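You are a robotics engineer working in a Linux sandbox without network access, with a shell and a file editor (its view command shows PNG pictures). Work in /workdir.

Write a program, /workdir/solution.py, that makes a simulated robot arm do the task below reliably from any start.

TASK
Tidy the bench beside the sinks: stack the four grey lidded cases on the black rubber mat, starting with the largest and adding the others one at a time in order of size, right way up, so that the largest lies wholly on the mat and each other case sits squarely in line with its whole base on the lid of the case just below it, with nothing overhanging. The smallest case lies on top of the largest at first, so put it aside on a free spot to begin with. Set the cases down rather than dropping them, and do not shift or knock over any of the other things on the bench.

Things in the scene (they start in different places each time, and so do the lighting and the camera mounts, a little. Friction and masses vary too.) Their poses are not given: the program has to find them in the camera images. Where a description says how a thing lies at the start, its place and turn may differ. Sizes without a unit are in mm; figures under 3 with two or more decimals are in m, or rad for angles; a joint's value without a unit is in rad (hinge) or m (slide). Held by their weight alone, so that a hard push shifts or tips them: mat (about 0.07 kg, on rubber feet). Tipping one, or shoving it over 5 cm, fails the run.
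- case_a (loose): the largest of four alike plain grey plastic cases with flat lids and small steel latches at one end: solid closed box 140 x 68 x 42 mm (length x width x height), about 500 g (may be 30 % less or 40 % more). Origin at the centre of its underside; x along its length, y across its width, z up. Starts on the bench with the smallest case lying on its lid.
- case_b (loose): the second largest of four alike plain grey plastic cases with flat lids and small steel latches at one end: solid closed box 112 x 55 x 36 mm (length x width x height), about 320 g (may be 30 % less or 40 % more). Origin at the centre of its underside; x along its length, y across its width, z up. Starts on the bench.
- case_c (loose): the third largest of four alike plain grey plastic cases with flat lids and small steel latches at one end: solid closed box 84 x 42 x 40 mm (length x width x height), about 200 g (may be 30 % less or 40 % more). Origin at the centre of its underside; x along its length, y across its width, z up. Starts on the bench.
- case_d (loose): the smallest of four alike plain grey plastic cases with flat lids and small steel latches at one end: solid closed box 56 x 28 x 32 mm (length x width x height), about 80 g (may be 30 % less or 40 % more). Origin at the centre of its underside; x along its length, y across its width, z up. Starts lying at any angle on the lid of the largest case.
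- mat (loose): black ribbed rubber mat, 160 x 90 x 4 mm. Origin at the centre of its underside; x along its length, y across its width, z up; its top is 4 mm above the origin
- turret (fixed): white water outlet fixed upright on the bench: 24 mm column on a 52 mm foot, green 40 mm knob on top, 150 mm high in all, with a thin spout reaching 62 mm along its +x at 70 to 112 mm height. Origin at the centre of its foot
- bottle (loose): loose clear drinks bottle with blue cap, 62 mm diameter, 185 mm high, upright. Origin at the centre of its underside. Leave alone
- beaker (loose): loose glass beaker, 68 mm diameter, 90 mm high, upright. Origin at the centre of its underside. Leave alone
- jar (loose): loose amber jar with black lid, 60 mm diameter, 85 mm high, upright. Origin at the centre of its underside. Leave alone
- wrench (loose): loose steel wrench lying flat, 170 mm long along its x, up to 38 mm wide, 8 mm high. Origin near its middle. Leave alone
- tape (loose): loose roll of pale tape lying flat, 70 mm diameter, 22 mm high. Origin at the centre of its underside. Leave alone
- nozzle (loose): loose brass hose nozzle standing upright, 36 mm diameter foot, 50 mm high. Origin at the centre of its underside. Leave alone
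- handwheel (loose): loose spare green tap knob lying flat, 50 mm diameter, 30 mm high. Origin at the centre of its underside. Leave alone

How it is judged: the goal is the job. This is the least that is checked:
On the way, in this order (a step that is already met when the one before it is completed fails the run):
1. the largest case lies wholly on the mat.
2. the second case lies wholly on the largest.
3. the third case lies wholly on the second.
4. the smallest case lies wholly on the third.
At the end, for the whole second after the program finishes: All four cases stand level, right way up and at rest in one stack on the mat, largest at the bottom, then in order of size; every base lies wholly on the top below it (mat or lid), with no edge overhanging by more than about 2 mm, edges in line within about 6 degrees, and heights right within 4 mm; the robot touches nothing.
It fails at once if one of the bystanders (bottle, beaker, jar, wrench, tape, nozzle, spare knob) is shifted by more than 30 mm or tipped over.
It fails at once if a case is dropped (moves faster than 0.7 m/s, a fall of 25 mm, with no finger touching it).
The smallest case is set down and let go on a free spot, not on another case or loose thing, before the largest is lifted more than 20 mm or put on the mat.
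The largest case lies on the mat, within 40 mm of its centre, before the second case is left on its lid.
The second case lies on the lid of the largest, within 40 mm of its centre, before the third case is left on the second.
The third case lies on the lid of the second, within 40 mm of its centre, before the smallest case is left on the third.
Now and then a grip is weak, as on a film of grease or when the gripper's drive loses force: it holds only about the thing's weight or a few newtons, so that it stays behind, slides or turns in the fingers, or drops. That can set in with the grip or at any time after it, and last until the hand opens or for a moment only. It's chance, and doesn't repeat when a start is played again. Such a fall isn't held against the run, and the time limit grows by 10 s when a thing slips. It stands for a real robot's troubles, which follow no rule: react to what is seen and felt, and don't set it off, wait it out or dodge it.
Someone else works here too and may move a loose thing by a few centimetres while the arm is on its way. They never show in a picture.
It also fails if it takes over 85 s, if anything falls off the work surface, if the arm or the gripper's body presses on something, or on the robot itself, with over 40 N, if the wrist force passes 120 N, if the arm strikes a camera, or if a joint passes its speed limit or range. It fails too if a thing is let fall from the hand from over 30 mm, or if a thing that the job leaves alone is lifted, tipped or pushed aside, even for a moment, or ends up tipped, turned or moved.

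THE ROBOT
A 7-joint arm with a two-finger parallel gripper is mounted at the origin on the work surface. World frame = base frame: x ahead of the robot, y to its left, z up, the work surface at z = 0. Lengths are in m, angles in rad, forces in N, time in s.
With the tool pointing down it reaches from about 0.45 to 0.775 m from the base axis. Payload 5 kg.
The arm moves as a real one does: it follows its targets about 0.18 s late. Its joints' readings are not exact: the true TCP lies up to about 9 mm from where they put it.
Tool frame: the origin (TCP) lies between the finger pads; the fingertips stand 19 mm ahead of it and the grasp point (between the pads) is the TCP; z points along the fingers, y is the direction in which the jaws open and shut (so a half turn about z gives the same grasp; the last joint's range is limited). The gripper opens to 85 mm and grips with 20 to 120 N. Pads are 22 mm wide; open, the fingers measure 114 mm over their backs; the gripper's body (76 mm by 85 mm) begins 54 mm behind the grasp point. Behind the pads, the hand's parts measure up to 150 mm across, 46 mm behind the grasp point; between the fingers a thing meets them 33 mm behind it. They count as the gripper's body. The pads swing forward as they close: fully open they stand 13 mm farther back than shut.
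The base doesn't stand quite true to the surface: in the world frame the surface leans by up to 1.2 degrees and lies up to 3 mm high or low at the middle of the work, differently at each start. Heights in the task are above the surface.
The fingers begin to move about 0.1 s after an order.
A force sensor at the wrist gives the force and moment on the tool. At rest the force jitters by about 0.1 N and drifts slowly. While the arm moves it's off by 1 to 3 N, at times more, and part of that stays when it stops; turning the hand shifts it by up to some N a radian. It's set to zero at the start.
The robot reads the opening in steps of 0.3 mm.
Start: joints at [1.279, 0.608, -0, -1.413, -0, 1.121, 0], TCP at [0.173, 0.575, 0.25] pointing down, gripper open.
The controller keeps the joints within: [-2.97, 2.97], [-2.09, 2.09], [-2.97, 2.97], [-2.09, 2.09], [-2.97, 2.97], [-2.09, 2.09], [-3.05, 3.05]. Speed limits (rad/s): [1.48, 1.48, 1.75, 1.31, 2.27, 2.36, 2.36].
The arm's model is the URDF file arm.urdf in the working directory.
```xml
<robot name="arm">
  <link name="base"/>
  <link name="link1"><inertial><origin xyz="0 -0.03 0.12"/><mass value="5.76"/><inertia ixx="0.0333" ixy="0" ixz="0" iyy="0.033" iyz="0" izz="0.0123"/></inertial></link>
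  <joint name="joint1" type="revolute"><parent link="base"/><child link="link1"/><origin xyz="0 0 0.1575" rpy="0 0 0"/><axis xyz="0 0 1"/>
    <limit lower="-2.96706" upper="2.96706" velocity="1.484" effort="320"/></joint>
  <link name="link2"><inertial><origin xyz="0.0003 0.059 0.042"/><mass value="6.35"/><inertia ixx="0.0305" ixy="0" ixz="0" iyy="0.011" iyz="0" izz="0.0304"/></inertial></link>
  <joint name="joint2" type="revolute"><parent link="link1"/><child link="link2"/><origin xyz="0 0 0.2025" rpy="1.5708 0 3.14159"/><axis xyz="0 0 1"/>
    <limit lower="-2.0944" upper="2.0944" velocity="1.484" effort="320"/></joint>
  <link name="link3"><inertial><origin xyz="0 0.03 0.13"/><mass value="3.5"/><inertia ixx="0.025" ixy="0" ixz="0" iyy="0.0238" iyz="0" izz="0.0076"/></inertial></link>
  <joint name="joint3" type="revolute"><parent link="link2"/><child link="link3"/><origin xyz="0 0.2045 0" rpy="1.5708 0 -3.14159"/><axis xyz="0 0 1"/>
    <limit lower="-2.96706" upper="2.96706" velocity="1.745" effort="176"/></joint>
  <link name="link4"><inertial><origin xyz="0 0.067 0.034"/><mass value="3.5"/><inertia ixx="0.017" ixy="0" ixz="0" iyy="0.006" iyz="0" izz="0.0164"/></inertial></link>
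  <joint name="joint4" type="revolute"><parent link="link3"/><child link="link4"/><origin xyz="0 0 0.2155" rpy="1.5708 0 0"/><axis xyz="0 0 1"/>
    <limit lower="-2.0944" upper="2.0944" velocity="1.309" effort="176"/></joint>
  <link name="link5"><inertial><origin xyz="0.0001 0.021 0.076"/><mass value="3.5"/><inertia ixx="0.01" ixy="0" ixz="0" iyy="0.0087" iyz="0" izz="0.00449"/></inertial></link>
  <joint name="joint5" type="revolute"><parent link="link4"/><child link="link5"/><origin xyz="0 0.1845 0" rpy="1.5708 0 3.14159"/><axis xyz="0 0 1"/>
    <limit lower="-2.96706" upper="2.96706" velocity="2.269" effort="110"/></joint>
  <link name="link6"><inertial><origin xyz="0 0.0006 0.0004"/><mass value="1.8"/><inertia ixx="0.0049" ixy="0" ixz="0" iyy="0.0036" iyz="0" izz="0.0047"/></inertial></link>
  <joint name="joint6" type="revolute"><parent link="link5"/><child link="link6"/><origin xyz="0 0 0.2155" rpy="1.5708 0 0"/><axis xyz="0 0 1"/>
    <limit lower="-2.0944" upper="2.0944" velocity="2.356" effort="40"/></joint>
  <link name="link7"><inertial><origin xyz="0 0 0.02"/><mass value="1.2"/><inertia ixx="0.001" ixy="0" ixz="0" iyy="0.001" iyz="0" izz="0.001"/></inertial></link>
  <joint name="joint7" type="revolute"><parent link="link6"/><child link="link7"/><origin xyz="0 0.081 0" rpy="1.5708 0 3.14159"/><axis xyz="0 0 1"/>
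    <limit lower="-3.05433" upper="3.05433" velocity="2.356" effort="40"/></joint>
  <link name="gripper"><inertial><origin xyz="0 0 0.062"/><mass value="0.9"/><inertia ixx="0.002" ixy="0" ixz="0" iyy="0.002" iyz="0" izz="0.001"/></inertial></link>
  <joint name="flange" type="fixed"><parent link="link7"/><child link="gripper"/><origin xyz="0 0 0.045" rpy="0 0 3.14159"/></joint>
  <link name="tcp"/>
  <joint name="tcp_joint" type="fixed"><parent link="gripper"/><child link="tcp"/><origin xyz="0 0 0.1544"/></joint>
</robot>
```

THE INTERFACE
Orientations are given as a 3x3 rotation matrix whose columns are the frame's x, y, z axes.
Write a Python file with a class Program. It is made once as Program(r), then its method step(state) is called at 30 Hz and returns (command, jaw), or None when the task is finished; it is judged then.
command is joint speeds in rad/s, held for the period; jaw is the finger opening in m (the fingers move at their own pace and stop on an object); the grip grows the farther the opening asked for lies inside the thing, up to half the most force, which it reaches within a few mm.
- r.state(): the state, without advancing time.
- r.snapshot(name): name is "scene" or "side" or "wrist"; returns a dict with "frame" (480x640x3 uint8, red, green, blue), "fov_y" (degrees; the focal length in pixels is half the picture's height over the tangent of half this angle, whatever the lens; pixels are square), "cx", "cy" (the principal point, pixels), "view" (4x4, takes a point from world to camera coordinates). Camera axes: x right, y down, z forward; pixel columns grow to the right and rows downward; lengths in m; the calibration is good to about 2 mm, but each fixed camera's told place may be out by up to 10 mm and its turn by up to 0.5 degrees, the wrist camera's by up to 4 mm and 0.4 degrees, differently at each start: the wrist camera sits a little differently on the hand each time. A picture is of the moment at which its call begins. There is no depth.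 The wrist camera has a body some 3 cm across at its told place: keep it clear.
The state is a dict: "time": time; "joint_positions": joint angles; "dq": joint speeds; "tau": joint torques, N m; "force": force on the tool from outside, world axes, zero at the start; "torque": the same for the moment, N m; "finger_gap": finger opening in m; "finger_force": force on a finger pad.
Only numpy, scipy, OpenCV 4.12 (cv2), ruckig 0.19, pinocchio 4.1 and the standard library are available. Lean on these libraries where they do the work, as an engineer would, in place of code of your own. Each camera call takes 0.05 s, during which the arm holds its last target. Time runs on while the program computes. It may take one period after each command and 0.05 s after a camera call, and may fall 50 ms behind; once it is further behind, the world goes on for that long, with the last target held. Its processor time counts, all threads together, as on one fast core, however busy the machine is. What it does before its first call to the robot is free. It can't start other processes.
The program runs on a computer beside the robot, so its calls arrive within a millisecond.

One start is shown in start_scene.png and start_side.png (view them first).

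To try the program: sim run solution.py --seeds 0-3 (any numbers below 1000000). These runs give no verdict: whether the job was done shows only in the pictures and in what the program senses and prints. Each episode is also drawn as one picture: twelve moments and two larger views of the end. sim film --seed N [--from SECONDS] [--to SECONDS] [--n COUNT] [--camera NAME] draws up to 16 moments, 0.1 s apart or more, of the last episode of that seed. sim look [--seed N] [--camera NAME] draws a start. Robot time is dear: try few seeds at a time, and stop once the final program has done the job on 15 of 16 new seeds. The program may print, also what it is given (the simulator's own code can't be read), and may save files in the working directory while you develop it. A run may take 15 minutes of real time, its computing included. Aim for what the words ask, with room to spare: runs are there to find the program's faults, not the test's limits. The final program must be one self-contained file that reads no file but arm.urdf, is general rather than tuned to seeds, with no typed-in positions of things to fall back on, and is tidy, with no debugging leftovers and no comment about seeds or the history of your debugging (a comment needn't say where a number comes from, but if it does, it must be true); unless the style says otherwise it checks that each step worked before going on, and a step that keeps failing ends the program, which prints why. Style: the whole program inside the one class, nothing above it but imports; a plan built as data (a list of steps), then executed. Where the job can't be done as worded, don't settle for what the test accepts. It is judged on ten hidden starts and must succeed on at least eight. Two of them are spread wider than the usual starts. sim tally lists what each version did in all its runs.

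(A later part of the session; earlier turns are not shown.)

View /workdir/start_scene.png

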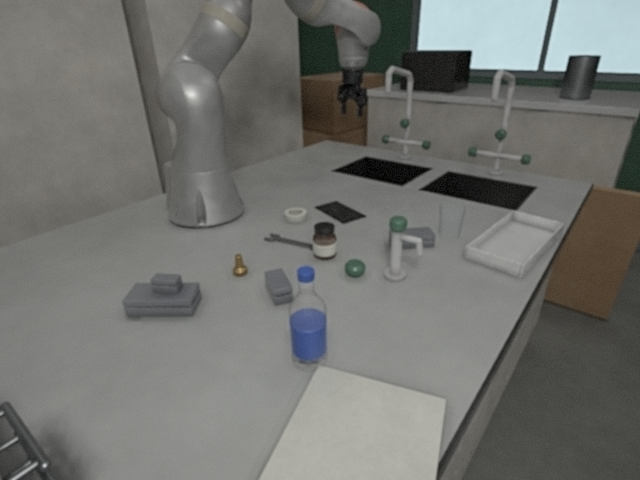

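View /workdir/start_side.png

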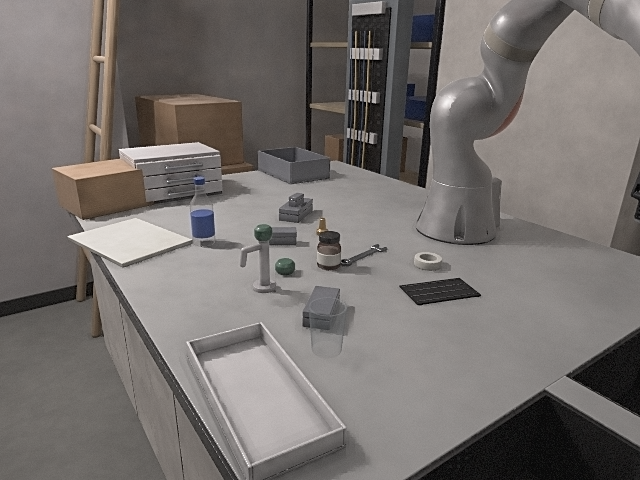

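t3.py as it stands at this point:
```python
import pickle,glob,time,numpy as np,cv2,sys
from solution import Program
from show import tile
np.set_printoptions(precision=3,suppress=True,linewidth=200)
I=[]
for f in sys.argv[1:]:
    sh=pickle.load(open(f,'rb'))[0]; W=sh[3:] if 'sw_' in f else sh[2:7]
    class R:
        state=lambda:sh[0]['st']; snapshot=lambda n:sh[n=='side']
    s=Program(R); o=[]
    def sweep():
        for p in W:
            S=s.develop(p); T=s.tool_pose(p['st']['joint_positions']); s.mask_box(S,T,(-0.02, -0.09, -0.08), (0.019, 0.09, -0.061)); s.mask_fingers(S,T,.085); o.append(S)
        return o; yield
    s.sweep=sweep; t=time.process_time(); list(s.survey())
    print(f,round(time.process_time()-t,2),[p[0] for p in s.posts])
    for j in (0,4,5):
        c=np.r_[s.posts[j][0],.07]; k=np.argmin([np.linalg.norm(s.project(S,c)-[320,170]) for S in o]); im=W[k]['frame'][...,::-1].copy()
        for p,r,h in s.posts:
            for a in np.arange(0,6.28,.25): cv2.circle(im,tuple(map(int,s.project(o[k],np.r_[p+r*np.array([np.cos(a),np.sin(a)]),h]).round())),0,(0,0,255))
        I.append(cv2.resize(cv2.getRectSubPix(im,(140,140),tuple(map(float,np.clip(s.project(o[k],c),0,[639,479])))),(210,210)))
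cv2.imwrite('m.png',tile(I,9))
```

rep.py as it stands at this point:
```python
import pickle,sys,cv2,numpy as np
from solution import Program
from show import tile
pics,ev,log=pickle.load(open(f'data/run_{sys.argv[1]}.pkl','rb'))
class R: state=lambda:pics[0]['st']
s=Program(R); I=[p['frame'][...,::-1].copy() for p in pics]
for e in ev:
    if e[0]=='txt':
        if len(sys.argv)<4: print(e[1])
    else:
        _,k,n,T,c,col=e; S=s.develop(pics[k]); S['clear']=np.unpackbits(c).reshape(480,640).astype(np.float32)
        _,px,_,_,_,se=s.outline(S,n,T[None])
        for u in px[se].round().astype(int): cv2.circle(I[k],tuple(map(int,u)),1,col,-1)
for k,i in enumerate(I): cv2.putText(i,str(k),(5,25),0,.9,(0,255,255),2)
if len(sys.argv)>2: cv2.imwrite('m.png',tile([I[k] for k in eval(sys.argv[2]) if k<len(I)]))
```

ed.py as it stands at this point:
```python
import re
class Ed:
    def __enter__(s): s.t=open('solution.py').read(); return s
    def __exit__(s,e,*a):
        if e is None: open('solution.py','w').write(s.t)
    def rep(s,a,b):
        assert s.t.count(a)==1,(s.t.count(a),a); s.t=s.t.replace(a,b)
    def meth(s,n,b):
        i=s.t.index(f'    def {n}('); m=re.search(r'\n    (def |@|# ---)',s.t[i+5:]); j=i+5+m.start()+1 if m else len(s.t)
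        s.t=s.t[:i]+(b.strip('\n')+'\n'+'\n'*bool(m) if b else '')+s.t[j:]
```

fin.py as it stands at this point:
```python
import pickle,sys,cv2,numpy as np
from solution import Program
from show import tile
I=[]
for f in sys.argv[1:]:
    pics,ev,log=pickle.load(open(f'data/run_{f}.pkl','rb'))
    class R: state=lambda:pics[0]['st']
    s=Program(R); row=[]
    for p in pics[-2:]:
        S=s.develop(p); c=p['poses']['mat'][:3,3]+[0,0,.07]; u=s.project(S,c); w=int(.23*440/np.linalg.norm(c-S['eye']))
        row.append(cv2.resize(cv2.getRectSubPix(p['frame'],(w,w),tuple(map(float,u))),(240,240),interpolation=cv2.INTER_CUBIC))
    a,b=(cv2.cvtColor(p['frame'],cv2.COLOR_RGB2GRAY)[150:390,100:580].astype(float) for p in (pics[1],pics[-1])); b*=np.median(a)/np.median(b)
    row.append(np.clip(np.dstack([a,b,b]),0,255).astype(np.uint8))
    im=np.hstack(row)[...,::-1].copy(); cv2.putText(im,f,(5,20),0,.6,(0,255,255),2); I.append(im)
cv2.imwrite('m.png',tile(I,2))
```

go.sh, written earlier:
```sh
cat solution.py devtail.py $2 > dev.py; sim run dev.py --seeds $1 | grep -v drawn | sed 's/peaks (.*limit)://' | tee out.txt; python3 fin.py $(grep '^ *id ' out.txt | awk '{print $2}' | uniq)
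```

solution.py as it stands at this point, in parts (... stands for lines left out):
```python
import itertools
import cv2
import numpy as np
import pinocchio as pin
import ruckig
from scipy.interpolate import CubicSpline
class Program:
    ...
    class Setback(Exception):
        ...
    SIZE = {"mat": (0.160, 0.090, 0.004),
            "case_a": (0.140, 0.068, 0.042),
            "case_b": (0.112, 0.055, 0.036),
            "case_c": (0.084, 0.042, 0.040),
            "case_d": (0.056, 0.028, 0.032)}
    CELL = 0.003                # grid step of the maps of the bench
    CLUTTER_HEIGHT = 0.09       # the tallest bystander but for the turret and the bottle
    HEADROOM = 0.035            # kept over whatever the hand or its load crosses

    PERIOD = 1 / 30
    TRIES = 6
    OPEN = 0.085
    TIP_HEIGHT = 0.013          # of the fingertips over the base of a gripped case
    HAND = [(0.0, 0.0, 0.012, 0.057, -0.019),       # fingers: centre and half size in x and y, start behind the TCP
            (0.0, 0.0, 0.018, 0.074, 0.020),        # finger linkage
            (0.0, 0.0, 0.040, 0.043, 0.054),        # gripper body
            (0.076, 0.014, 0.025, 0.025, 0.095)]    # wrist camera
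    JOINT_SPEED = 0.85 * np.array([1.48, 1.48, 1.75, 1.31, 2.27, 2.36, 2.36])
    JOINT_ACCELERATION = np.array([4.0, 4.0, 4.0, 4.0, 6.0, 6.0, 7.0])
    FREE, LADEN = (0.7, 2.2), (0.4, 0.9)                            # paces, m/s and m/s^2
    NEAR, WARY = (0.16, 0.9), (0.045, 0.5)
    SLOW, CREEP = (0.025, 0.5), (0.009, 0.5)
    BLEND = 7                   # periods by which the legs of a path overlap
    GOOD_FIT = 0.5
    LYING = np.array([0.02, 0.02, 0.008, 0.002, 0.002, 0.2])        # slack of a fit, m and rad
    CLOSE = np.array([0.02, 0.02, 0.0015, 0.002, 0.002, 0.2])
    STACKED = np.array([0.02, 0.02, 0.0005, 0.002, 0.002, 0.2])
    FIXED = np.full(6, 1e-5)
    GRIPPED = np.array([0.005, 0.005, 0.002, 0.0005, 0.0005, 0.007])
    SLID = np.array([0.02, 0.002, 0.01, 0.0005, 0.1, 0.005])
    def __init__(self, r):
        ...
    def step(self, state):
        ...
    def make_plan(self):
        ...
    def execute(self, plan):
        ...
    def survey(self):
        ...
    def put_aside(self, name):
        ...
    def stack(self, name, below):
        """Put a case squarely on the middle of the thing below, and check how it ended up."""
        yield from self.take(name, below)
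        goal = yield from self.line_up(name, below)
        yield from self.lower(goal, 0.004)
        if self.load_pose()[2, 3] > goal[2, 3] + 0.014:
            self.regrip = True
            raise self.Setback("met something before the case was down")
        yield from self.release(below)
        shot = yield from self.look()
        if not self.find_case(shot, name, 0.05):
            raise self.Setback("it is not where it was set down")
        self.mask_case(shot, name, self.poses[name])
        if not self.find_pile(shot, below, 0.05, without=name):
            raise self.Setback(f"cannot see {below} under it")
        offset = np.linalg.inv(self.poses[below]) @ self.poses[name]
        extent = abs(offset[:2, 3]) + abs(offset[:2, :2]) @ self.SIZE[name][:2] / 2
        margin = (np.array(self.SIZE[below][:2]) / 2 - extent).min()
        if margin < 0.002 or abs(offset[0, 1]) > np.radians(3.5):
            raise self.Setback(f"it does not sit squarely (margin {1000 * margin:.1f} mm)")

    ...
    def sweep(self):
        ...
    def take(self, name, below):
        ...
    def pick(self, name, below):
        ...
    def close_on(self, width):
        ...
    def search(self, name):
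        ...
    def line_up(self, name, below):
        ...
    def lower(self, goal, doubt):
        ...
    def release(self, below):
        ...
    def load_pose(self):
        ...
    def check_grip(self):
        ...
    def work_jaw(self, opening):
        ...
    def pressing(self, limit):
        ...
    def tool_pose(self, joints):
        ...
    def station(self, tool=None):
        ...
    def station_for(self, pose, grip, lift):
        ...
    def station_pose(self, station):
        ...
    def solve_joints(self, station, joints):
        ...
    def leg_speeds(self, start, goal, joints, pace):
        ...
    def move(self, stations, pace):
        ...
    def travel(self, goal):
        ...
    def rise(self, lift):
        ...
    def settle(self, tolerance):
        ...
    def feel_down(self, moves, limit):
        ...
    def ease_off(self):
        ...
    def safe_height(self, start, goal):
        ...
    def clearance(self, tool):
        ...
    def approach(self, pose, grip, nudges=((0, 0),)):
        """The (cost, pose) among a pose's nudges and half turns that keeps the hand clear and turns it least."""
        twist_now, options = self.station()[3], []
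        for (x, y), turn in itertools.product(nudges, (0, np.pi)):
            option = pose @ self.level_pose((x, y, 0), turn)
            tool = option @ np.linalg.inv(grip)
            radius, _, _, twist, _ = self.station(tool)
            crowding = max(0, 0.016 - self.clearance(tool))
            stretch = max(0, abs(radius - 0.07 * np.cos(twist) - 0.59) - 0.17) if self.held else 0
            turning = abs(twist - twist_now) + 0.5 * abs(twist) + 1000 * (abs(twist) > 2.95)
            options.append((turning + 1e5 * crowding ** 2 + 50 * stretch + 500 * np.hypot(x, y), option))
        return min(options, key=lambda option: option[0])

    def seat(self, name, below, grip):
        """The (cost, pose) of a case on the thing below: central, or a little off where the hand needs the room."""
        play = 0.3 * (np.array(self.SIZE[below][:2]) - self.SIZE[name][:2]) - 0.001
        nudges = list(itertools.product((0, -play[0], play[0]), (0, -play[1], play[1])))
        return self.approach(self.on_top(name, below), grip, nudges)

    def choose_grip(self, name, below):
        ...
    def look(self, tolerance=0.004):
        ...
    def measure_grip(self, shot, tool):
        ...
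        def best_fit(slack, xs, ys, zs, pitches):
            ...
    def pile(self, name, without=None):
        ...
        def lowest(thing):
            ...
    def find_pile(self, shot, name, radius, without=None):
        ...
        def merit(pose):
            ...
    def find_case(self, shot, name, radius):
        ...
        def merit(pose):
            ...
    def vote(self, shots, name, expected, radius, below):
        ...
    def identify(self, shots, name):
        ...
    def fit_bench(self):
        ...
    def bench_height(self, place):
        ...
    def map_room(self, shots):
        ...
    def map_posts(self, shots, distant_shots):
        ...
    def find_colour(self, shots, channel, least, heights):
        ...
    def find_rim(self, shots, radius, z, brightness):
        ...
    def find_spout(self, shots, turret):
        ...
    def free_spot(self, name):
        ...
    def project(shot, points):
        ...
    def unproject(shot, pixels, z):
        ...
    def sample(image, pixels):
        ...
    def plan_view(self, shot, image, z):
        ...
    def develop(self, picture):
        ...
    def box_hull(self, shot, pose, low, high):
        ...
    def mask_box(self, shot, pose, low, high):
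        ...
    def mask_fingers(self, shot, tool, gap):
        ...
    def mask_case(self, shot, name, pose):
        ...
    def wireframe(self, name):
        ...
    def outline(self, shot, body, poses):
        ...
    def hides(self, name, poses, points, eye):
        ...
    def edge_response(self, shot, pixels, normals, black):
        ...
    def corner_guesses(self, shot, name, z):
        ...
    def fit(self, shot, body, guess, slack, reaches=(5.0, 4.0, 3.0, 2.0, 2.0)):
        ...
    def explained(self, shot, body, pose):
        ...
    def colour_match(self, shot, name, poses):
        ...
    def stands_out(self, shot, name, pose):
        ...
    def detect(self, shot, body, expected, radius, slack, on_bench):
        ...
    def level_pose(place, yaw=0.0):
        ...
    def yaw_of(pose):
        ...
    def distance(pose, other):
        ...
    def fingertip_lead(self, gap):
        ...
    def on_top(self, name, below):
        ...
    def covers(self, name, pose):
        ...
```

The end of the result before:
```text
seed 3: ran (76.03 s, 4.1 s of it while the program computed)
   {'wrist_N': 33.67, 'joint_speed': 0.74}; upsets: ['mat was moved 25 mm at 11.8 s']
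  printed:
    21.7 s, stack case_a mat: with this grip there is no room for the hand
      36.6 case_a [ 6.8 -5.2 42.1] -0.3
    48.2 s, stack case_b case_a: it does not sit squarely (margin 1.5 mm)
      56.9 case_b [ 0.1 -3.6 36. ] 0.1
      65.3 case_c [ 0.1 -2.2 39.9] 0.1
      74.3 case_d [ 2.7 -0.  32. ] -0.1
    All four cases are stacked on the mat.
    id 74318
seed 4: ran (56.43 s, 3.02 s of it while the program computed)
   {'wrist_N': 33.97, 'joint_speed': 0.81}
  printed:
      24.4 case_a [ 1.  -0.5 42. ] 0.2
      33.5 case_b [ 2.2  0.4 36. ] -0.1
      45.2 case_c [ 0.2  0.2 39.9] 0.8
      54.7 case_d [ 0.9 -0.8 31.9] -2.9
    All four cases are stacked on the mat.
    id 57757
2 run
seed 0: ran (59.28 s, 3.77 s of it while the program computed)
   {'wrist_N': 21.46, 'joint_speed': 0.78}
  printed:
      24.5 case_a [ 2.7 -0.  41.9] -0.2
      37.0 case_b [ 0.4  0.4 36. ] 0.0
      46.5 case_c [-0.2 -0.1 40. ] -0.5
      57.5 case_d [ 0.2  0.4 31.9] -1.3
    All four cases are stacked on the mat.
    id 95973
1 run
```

```bash
cd /workdir; python3 t3.py data/run_{74318,57757,95973}.pkl; cp m.png m2.png; python3 rep.py 57757 | tail -9;  python3 rep.py 95973 | grep release; python3 rep.py 74318 "range(13,25)" | cut -c1-150
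```

View /workdir/m.png

View /workdir/m2.png

```text
data/run_74318.pkl 2.22 [array([0.64 , 0.084]), array([ 0.664, -0.33 ]), array([0.672, 0.098]), array([0.69 , 0.106]), array([0.469, 0.018]), array([0.589, 0.372])]
data/run_57757.pkl 1.94 [array([0.712, 0.084]), array([ 0.691, -0.303]), array([0.744, 0.07 ]), array([0.762, 0.062]), array([ 0.475, -0.024]), array([0.703, 0.345])]
data/run_95973.pkl 2.32 [array([ 0.64 , -0.054]), array([ 0.688, -0.309]), array([ 0.675, -0.054]), array([ 0.695, -0.054]), array([0.535, 0.003]), array([0.661, 0.363])]
46.7 #22 pile case_d 0.79 [245.3 456.6  30.3] d [0.2 0.2 0.2] -0.4
50.6 #23    grip 0.50 [-0.8 -0.3  0.7] [ 0. -0. -0.] gap 27.1 F 59
50.6 #23 pile case_c 0.63 [502.8 220.9 121.2] d [ 0.5 -0.1  0.2] 0.2
51.5 #24    grip 0.56 [-1.2 -0.5  2.4] [-0.  0. -0.] gap 27.1 F 59
51.5 #24 pile case_c 0.59 [502.4 220.5 121.2] d [-0.5 -0.1  0. ] -0.0
53.8 #24 release case_d [502.7 220.7 147.5] z err -5.7 Fz 19 clear 172
54.7 #25 pile case_d 0.61 [503.2 221.6 151.2] d [1.  0.4 0. ] -0.3
54.7 #25 top  case_d 0.66 [503.9 221.2 151.2] d [ 1.2 -0.3  0. ] -3.2
54.7 #25 pile case_c 0.62 [502.7 221.2 119.3] d [-0.4  0.   0.1] 0.1
14.0 #8 release case_d [667.  173.9  39. ] z err 4.9 Fz 21 clear 94
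23.6 #12 release case_a [ 387.8 -385.7   48.9] z err 4.8 Fz 7 clear 177
36.0 #16 release case_b [ 390.  -386.6   82.9] z err 0.8 Fz 7 clear 176
45.6 #20 release case_c [ 390.4 -386.3  120.7] z err -1.9 Fz 18 clear 234
56.6 #24 release case_d [ 390.4 -386.2  155.4] z err 1.4 Fz 13 clear 254
5.0 #6 {'mat': array([625.5, 258.4,  10.3]), 'case_a': array([ 614. , -112.3,   46.3]), 'case_b': array([ 460.2, -371. ,   33.5]), 'case_c': array([42
8.7 #7 pile case_d 0.73 [ 589.2 -106.1   76.7] d [ 0.5 -1.3 -0.1] 0.0
8.7 #7 top  case_d 0.73 [ 588.5 -106.    76.7] d [-0.1 -1.6 -0.1] -1.0
13.2 #8    grip 0.72 [-1.2  0.8  0.1] [ 0. -0.  0.] gap 26.8 F 59
15.3 #8 release case_d [462.9 183.   31.5] z err -2.1 Fz 33 clear 60
16.2 #9 pile case_d 0.82 [463.8 184.1  31.4] d [ 0.8  1.2 -0.1] -0.3
17.9 #10 pile case_a 0.86 [ 614.1 -113.6   46. ] d [ 0.4  0.2 -0.2] 0.7
21.7 #11    grip 0.73 [ -0.4   0.6 -17.5] [ 0. -0. -0.] gap 67.1 F 68
21.7 #11 pile mat 0.89 [613.8 279.   10.6] d [-2.1 23.6  0.3] 0.2
25.6 #11 release case_a [ 613.9 -113.6   45.8] z err 1.5 Fz 16 clear 103
27.2 #12 pile case_a 0.76 [ 612.8 -112.6   44.9] d [-1.4  0.5 -0.9] -0.1
31.5 #13    grip 0.67 [-44.4   0.6 -19.4] [0.  0.  0.1] gap 67.1 F 68
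31.5 #13 pile mat 0.91 [612.7 278.5  11.1] d [-1.3  0.   0.4] 0.1
32.7 #14    grip 0.69 [-44.6   0.7 -18.7] [ 0.  -0.   0.1] gap 67.1 F 68
32.7 #14 pile mat 0.83 [610.8 277.9  11.3] d [-1.9  0.2  0.2] 0.0
35.7 #14 release case_a [618.6 275.1  53.5] z err 0.3 Fz 7 clear -5
36.6 #15 pile case_a 0.77 [618.6 275.5  53.4] d [0.2 0.3 0. ] 0.1
36.6 #15 top  case_a 0.70 [619.5 276.1  53.5] d [1.2 0.5 0.1] -0.1
36.6 #15 pile mat 0.87 [611.1 277.9  11.4] d [-0.  -0.4 -0. ] 0.1
39.1 #16 pile case_b 0.92 [ 457.7 -374.5   32.9] d [-3.3 -2.8 -0.6] 1.5
44.5 #17    grip 0.72 [ 0.4  0.3 -9.1] [ 0. -0.  0.] gap 54.0 F 63
44.5 #17 pile case_a 0.71 [620.7 276.5  53.6] d [ 1.3 -0.1  0.1] -0.6
45.6 #18    grip 0.72 [  0.5   0.5 -10.1] [-0.  -0.   0.1] gap 54.0 F 63
45.6 #18 pile case_a 0.61 [620.4 276.4  53.6] d [-0.3  0.   0. ] 0.4
47.3 #18 release case_b [621.7 273.8  88. ] z err -1.6 Fz 12 clear -5
48.2 #19 pile case_b 0.70 [622.  273.9  88.9] d [ 0.3 -0.   0. ] 0.1
48.2 #19 top  case_b 0.61 [621.6 273.5  88.8] d [-0.2 -0.2 -0. ] -1.1
48.2 #19 pile case_a 0.77 [620.6 276.7  52.9] d [0.  0.2 0. ] 0.2
49.1 #20 pile case_b 0.70 [620.9 273.3  88.9] d [-0.7  0.1  0.1] -0.1
49.1 #20 top  case_b 0.59 [620.7 273.2  88.9] d [-0.9  0.1  0.1] -0.1
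53.2 #21    grip 0.58 [-34.    0.4  -7.9] [-0. -0.  0.] gap 54.0 F 63
53.2 #21 pile case_a 0.76 [620.5 276.4  53.1] d [ 0.5 -0.3  0.1] -0.1
54.3 #22    grip 0.69 [-33.3   0.8  -9.4] [-0. -0.  0.] gap 54.0 F 63
54.3 #22 pile case_a 0.63 [619.4 276.1  53.1] d [-1.1  0.2  0.1] -0.0
56.0 #22 release case_b [621.2 273.6  89.1] z err 0.0 Fz 14 clear 12
56.9 #23 pile case_b 0.67 [621.6 273.8  89.2] d [ 0.5 -0.   0.1] 0.2
56.9 #23 top  case_b 0.59 [621.6 273.4  89.2] d [ 0.3 -0.4  0.1] 0.3
56.9 #23 pile case_a 0.74 [620.  276.5  53.3] d [0.2 0.1 0. ] 0.1
58.3 #24 pile case_c 0.86 [418.9 406.1  39. ] d [-2.1 -2.7 -0.3] -1.1
61.9 #25    grip 0.65 [  1.3   0.9 -13.9] [ 0.  -0.   0.1] gap 41.2 F 61
61.9 #25 pile case_b 0.65 [621.8 272.8  89.3] d [-0.1 -0.6  0.1] 0.2
62.8 #26    grip 0.67 [  1.8   1.2 -15.4] [-0.  -0.   0.2] gap 41.2 F 61
62.8 #26 pile case_b 0.68 [622.2 273.4  89.3] d [0.6 0.4 0.1] -0.3
64.3 #26 release case_c [623.2 270.4 130.4] z err 1.1 Fz 9 clear 14
65.3 #27 pile case_c 0.67 [623.4 270.7 129.8] d [ 0.4  0.2 -0.1] 0.3
65.3 #27 top  case_c 0.64 [623.4 271.6 129.8] d [ 0.7  1.  -0.1] -0.0
65.3 #27 pile case_b 0.73 [622.3 273.6  89.8] d [-0.1 -0.1  0. ] -0.0
67.1 #28 pile case_d 0.90 [463.6 184.3  31.3] d [-0.3  0.1 -0.1] 0.0
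70.5 #29    grip 0.75 [-0.5  0.8 -1.2] [ 0.  0. -0.] gap 26.8 F 59
70.5 #29 pile case_c 0.71 [623.7 271.6 129.8] d [ 0.3 -0.1 -0. ] -0.1
71.4 #30    grip 0.62 [ 0.2  0.8 -2.1] [ 0. -0.  0.] gap 26.8 F 59
71.4 #30 pile case_c 0.70 [623.  271.4 129.8] d [-0.7  0.2  0.1] -0.1
73.3 #30 release case_d [623.4 271.5 160. ] z err -1.8 Fz 13 clear 111
74.3 #31 pile case_d 0.71 [623.7 271.9 160.9] d [0.4 0.2 0. ] 0.2
74.3 #31 top  case_d 0.68 [625.9 273.  160.9] d [2.9 0.4 0. ] 0.0
74.3 #31 pile case_c 0.71 [623.4 271.9 129. ] d [ 0.1 -0.   0. ] 0.0
```

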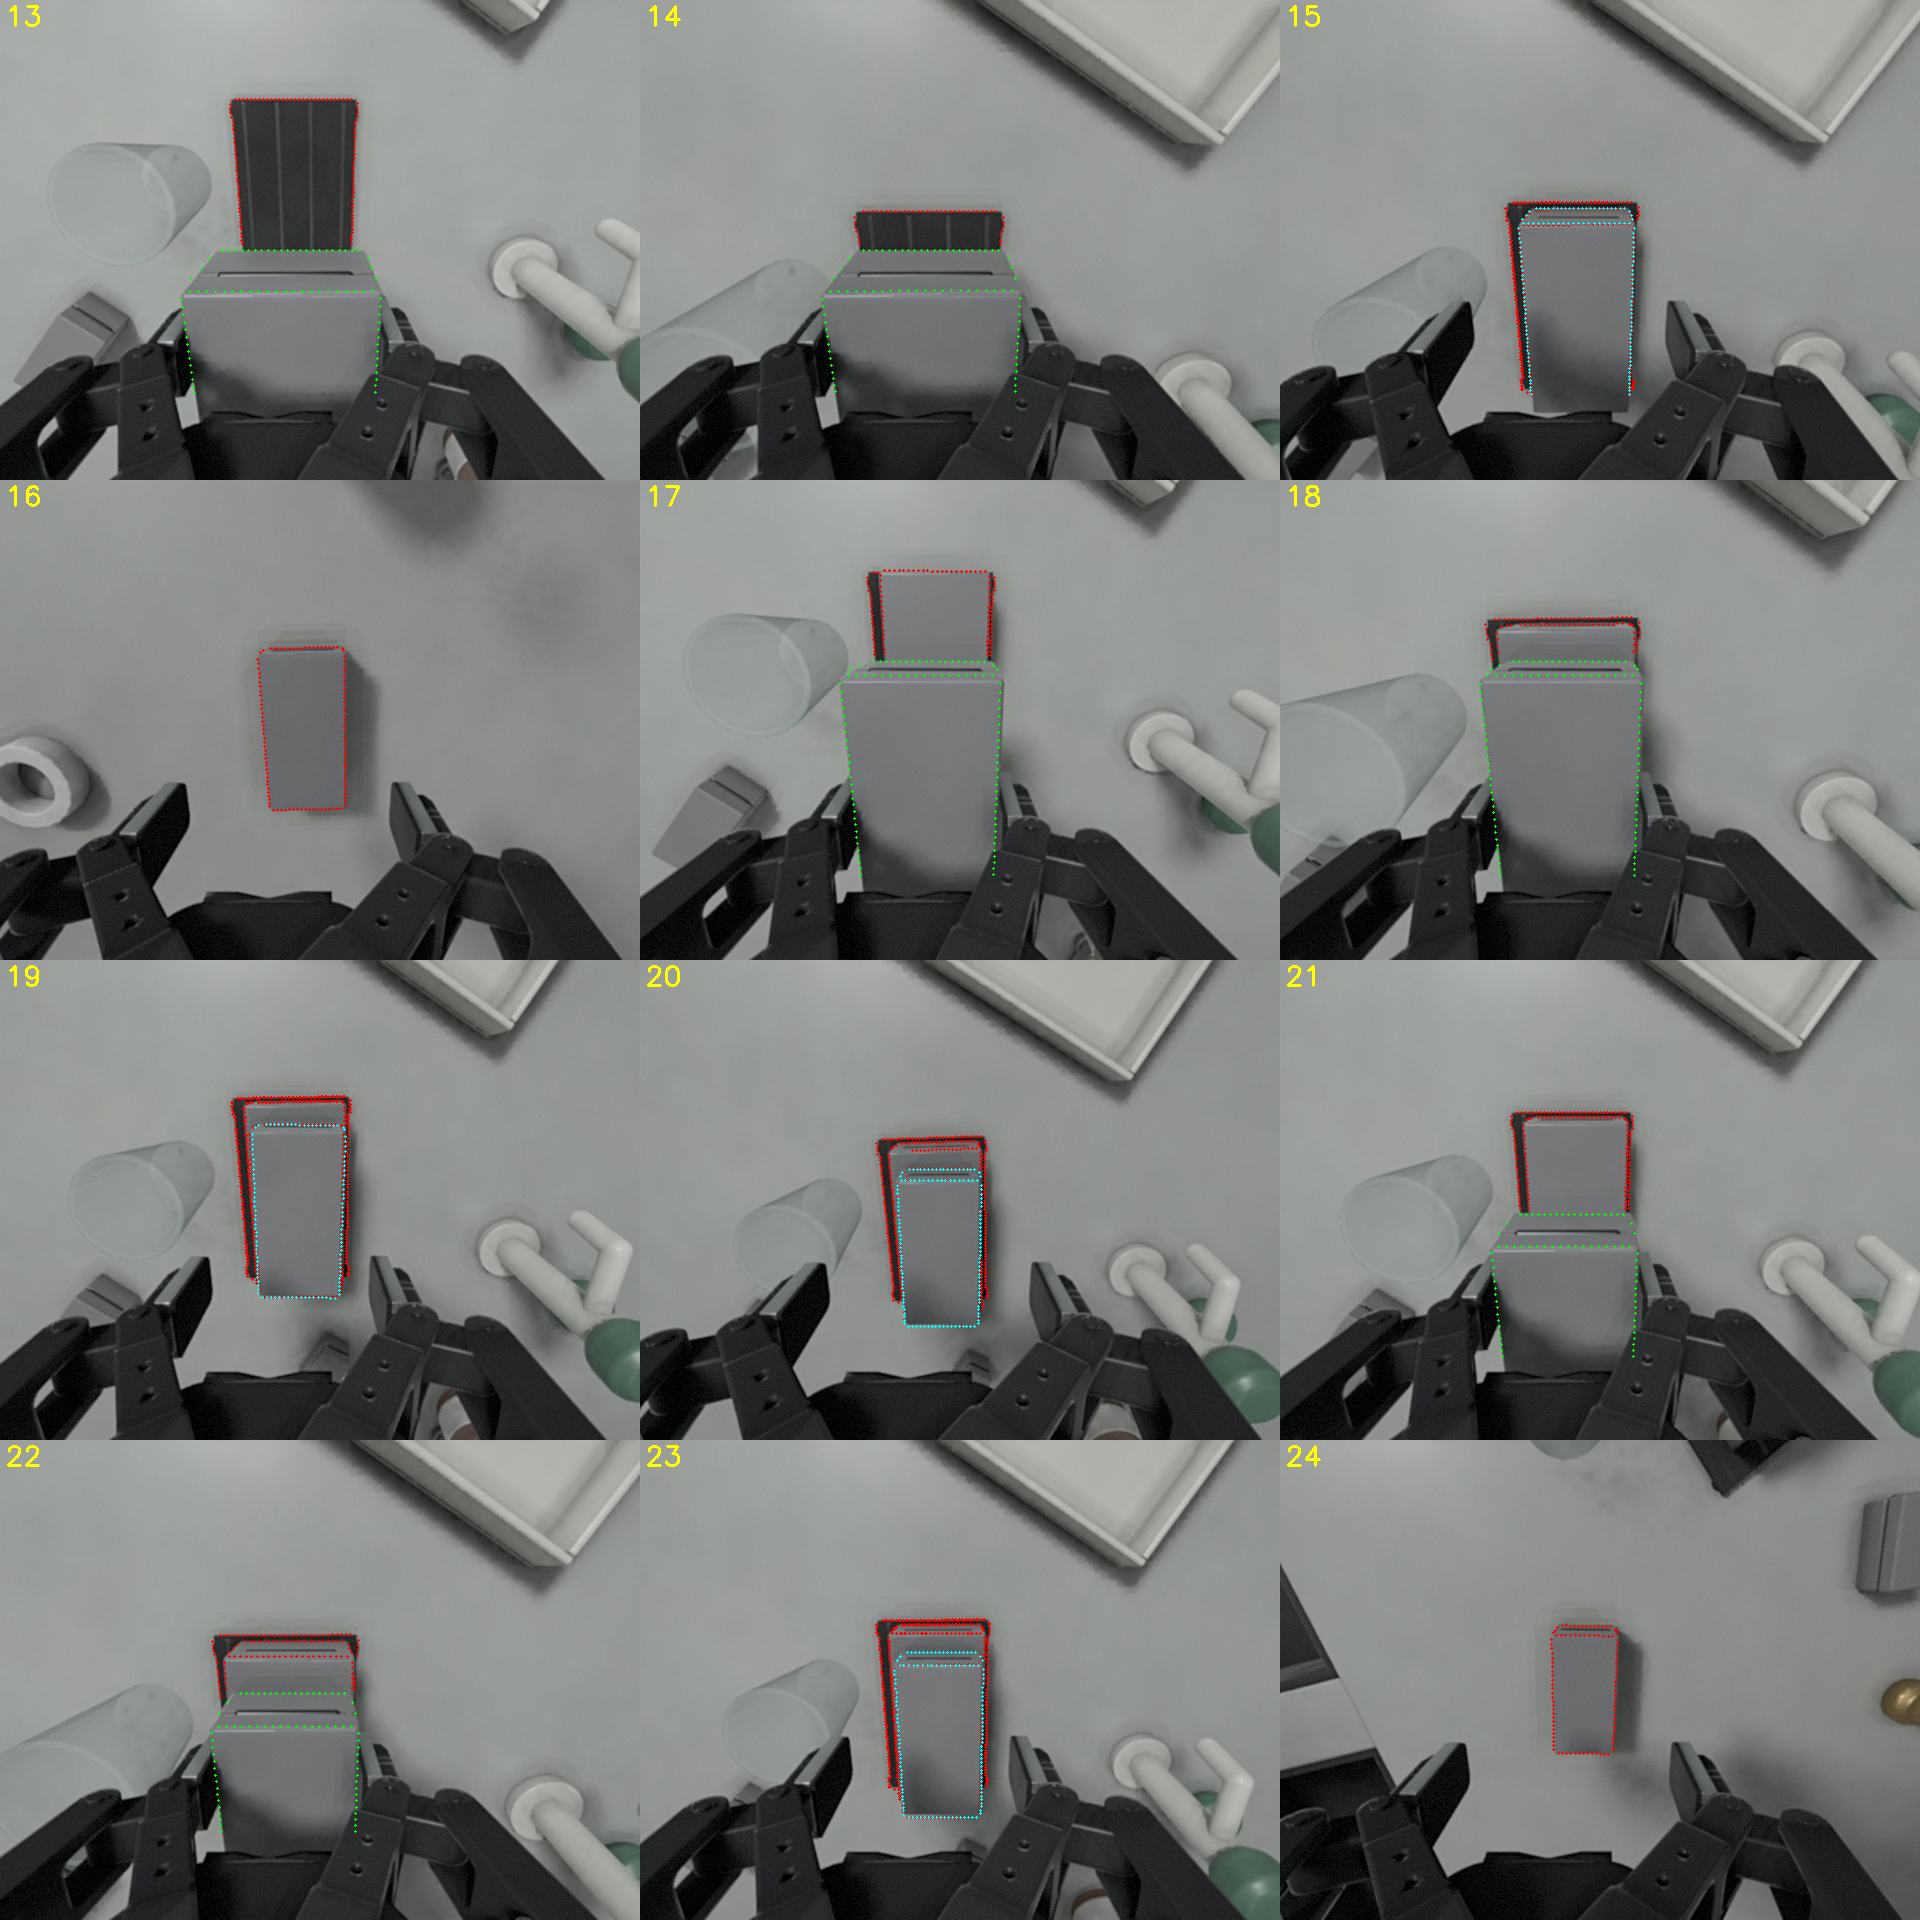

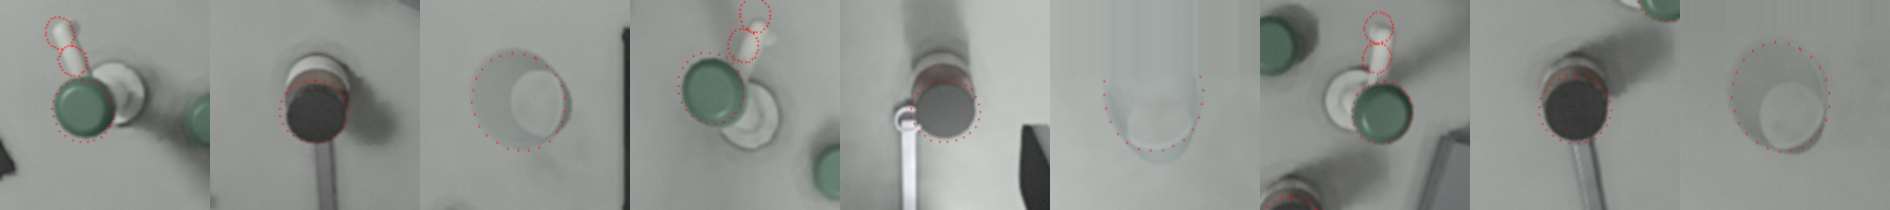

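```bash
cd /workdir; python3 - <<'E'
from ed import Ed
with Ed() as e:
    e.rep('play = 0.3 *','play = 0.26 *')
    e.rep('500 * np.hypot(x, y)','1000 * np.hypot(x, 2 * y)')
    e.rep('abs(twist) > 2.95','abs(twist) > 3.0')
    e.rep('np.radians(3.5)','np.radians(4)')
    e.rep('''            (0.0, 0.0, 0.018, 0.074, 0.020),        # finger linkage
''','''            (0.0, 0.0, 0.018, 0.066, 0.020),        # finger joints
            (0.0, 0.0, 0.018, 0.075, 0.034),        # finger linkage
''')
E
sh go.sh 11-17; python3 fin.py 74318 $(grep '^ *id ' out.txt | awk '{print $2}' | uniq)
```

View /workdir/m.png

```text
seed 11: ran (61.74 s, 3.77 s of it while the program computed)
   {'wrist_N': 22.84, 'joint_speed': 0.85}
  printed:
      25.8 case_a [ 0.6  0.9 41.8] -0.4
      34.5 case_b [ 0.3 -0.  36. ] 0.1
      47.7 case_c [-1.4 -0.4 39.9] 1.2
      60.0 case_d [ 0.9 -0.6 31.9] 0.8
    All four cases are stacked on the mat.
    id 17154
seed 12: ran (57.12 s, 3.68 s of it while the program computed)
   {'wrist_N': 20.18, 'joint_speed': 0.8}
  printed:
      24.9 case_a [ 1.4  0.5 42.1] -0.8
      35.1 case_b [ 1.8  0.3 36. ] 0.1
      45.4 case_c [ 0.   0.7 40. ] -0.0
      55.4 case_d [ 2.2  0.1 31.9] -0.2
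    All four cases are stacked on the mat.
    id 26067
seed 13: ran (56.6 s, 3.83 s of it while the program computed)
   {'wrist_N': 30.37, 'joint_speed': 0.71}; upsets: ['mat was moved 32 mm at 19.2 s']
  printed:
      24.0 case_a [ 2.2 -0.  41.9] 0.2
      34.8 case_b [ 0.7  0.1 35.9] -0.2
      45.7 case_c [ 1.4  0.7 40. ] 0.6
      54.9 case_d [-0.  -0.4 31.9] -1.2
    All four cases are stacked on the mat.
    id 87399
seed 14: ran (64.28 s, 3.59 s of it while the program computed)
   {'wrist_N': 26.55, 'joint_speed': 0.85}
  printed:
    12.7 s, put_aside case_d: the grip has gone weak
      25.4 case_a [-1.  -1.1 42.2] 0.5
    29.4 s, stack case_b case_a: the grip has gone weak
      41.9 case_b [-1.3  0.6 36. ] 0.6
      53.4 case_c [-0.3  0.  39.9] 0.3
      62.6 case_d [ 1.  -0.1 31.9] -1.1
    All four cases are stacked on the mat.
    id 4354
seed 15: ran (58.21 s, 3.41 s of it while the program computed)
   {'wrist_N': 20.79, 'joint_speed': 0.84}
  printed:
      25.5 case_a [-0.1 -0.1 42. ] -0.1
      36.3 case_b [-0.4  0.  35.8] 0.1
      48.2 case_c [ 0.3  0.2 39.9] -1.0
      56.5 case_d [-0.9 -0.5 32. ] 0.4
    All four cases are stacked on the mat.
    id 35484
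seed 16: ran (53.35 s, 3.25 s of it while the program computed)
   {'wrist_N': 25.31, 'joint_speed': 0.84}; upsets: ['mat was moved 20 mm at 15.4 s']
  printed:
      22.9 case_a [ 5.3  0.1 42.1] -0.6
      32.0 case_b [-0.3 -0.3 36. ] 0.3
      41.7 case_c [ 0.5  0.3 40. ] 0.1
      51.6 case_d [ 1.2 -1.2 31.9] 0.5
    All four cases are stacked on the mat.
    id 79097
seed 17: ran (67.81 s, 4.06 s of it while the program computed)
   {'wrist_N': 19.7, 'joint_speed': 0.71}
  printed:
      26.6 case_a [ 6.8 -1.6 42.3] 0.1
    32.3 s, stack case_b case_a: the grip has gone weak
    32.5 s, stack case_b case_a: the case slipped out of the fingers
      43.6 case_b [ 1.  -0.4 35.9] -0.2
      57.2 case_c [ 3.2  0.2 40. ] 0.8
      66.0 case_d [ 1.8 -1.1 31.9] -2.1
    All four cases are stacked on the mat.
    id 62919
7 run
```

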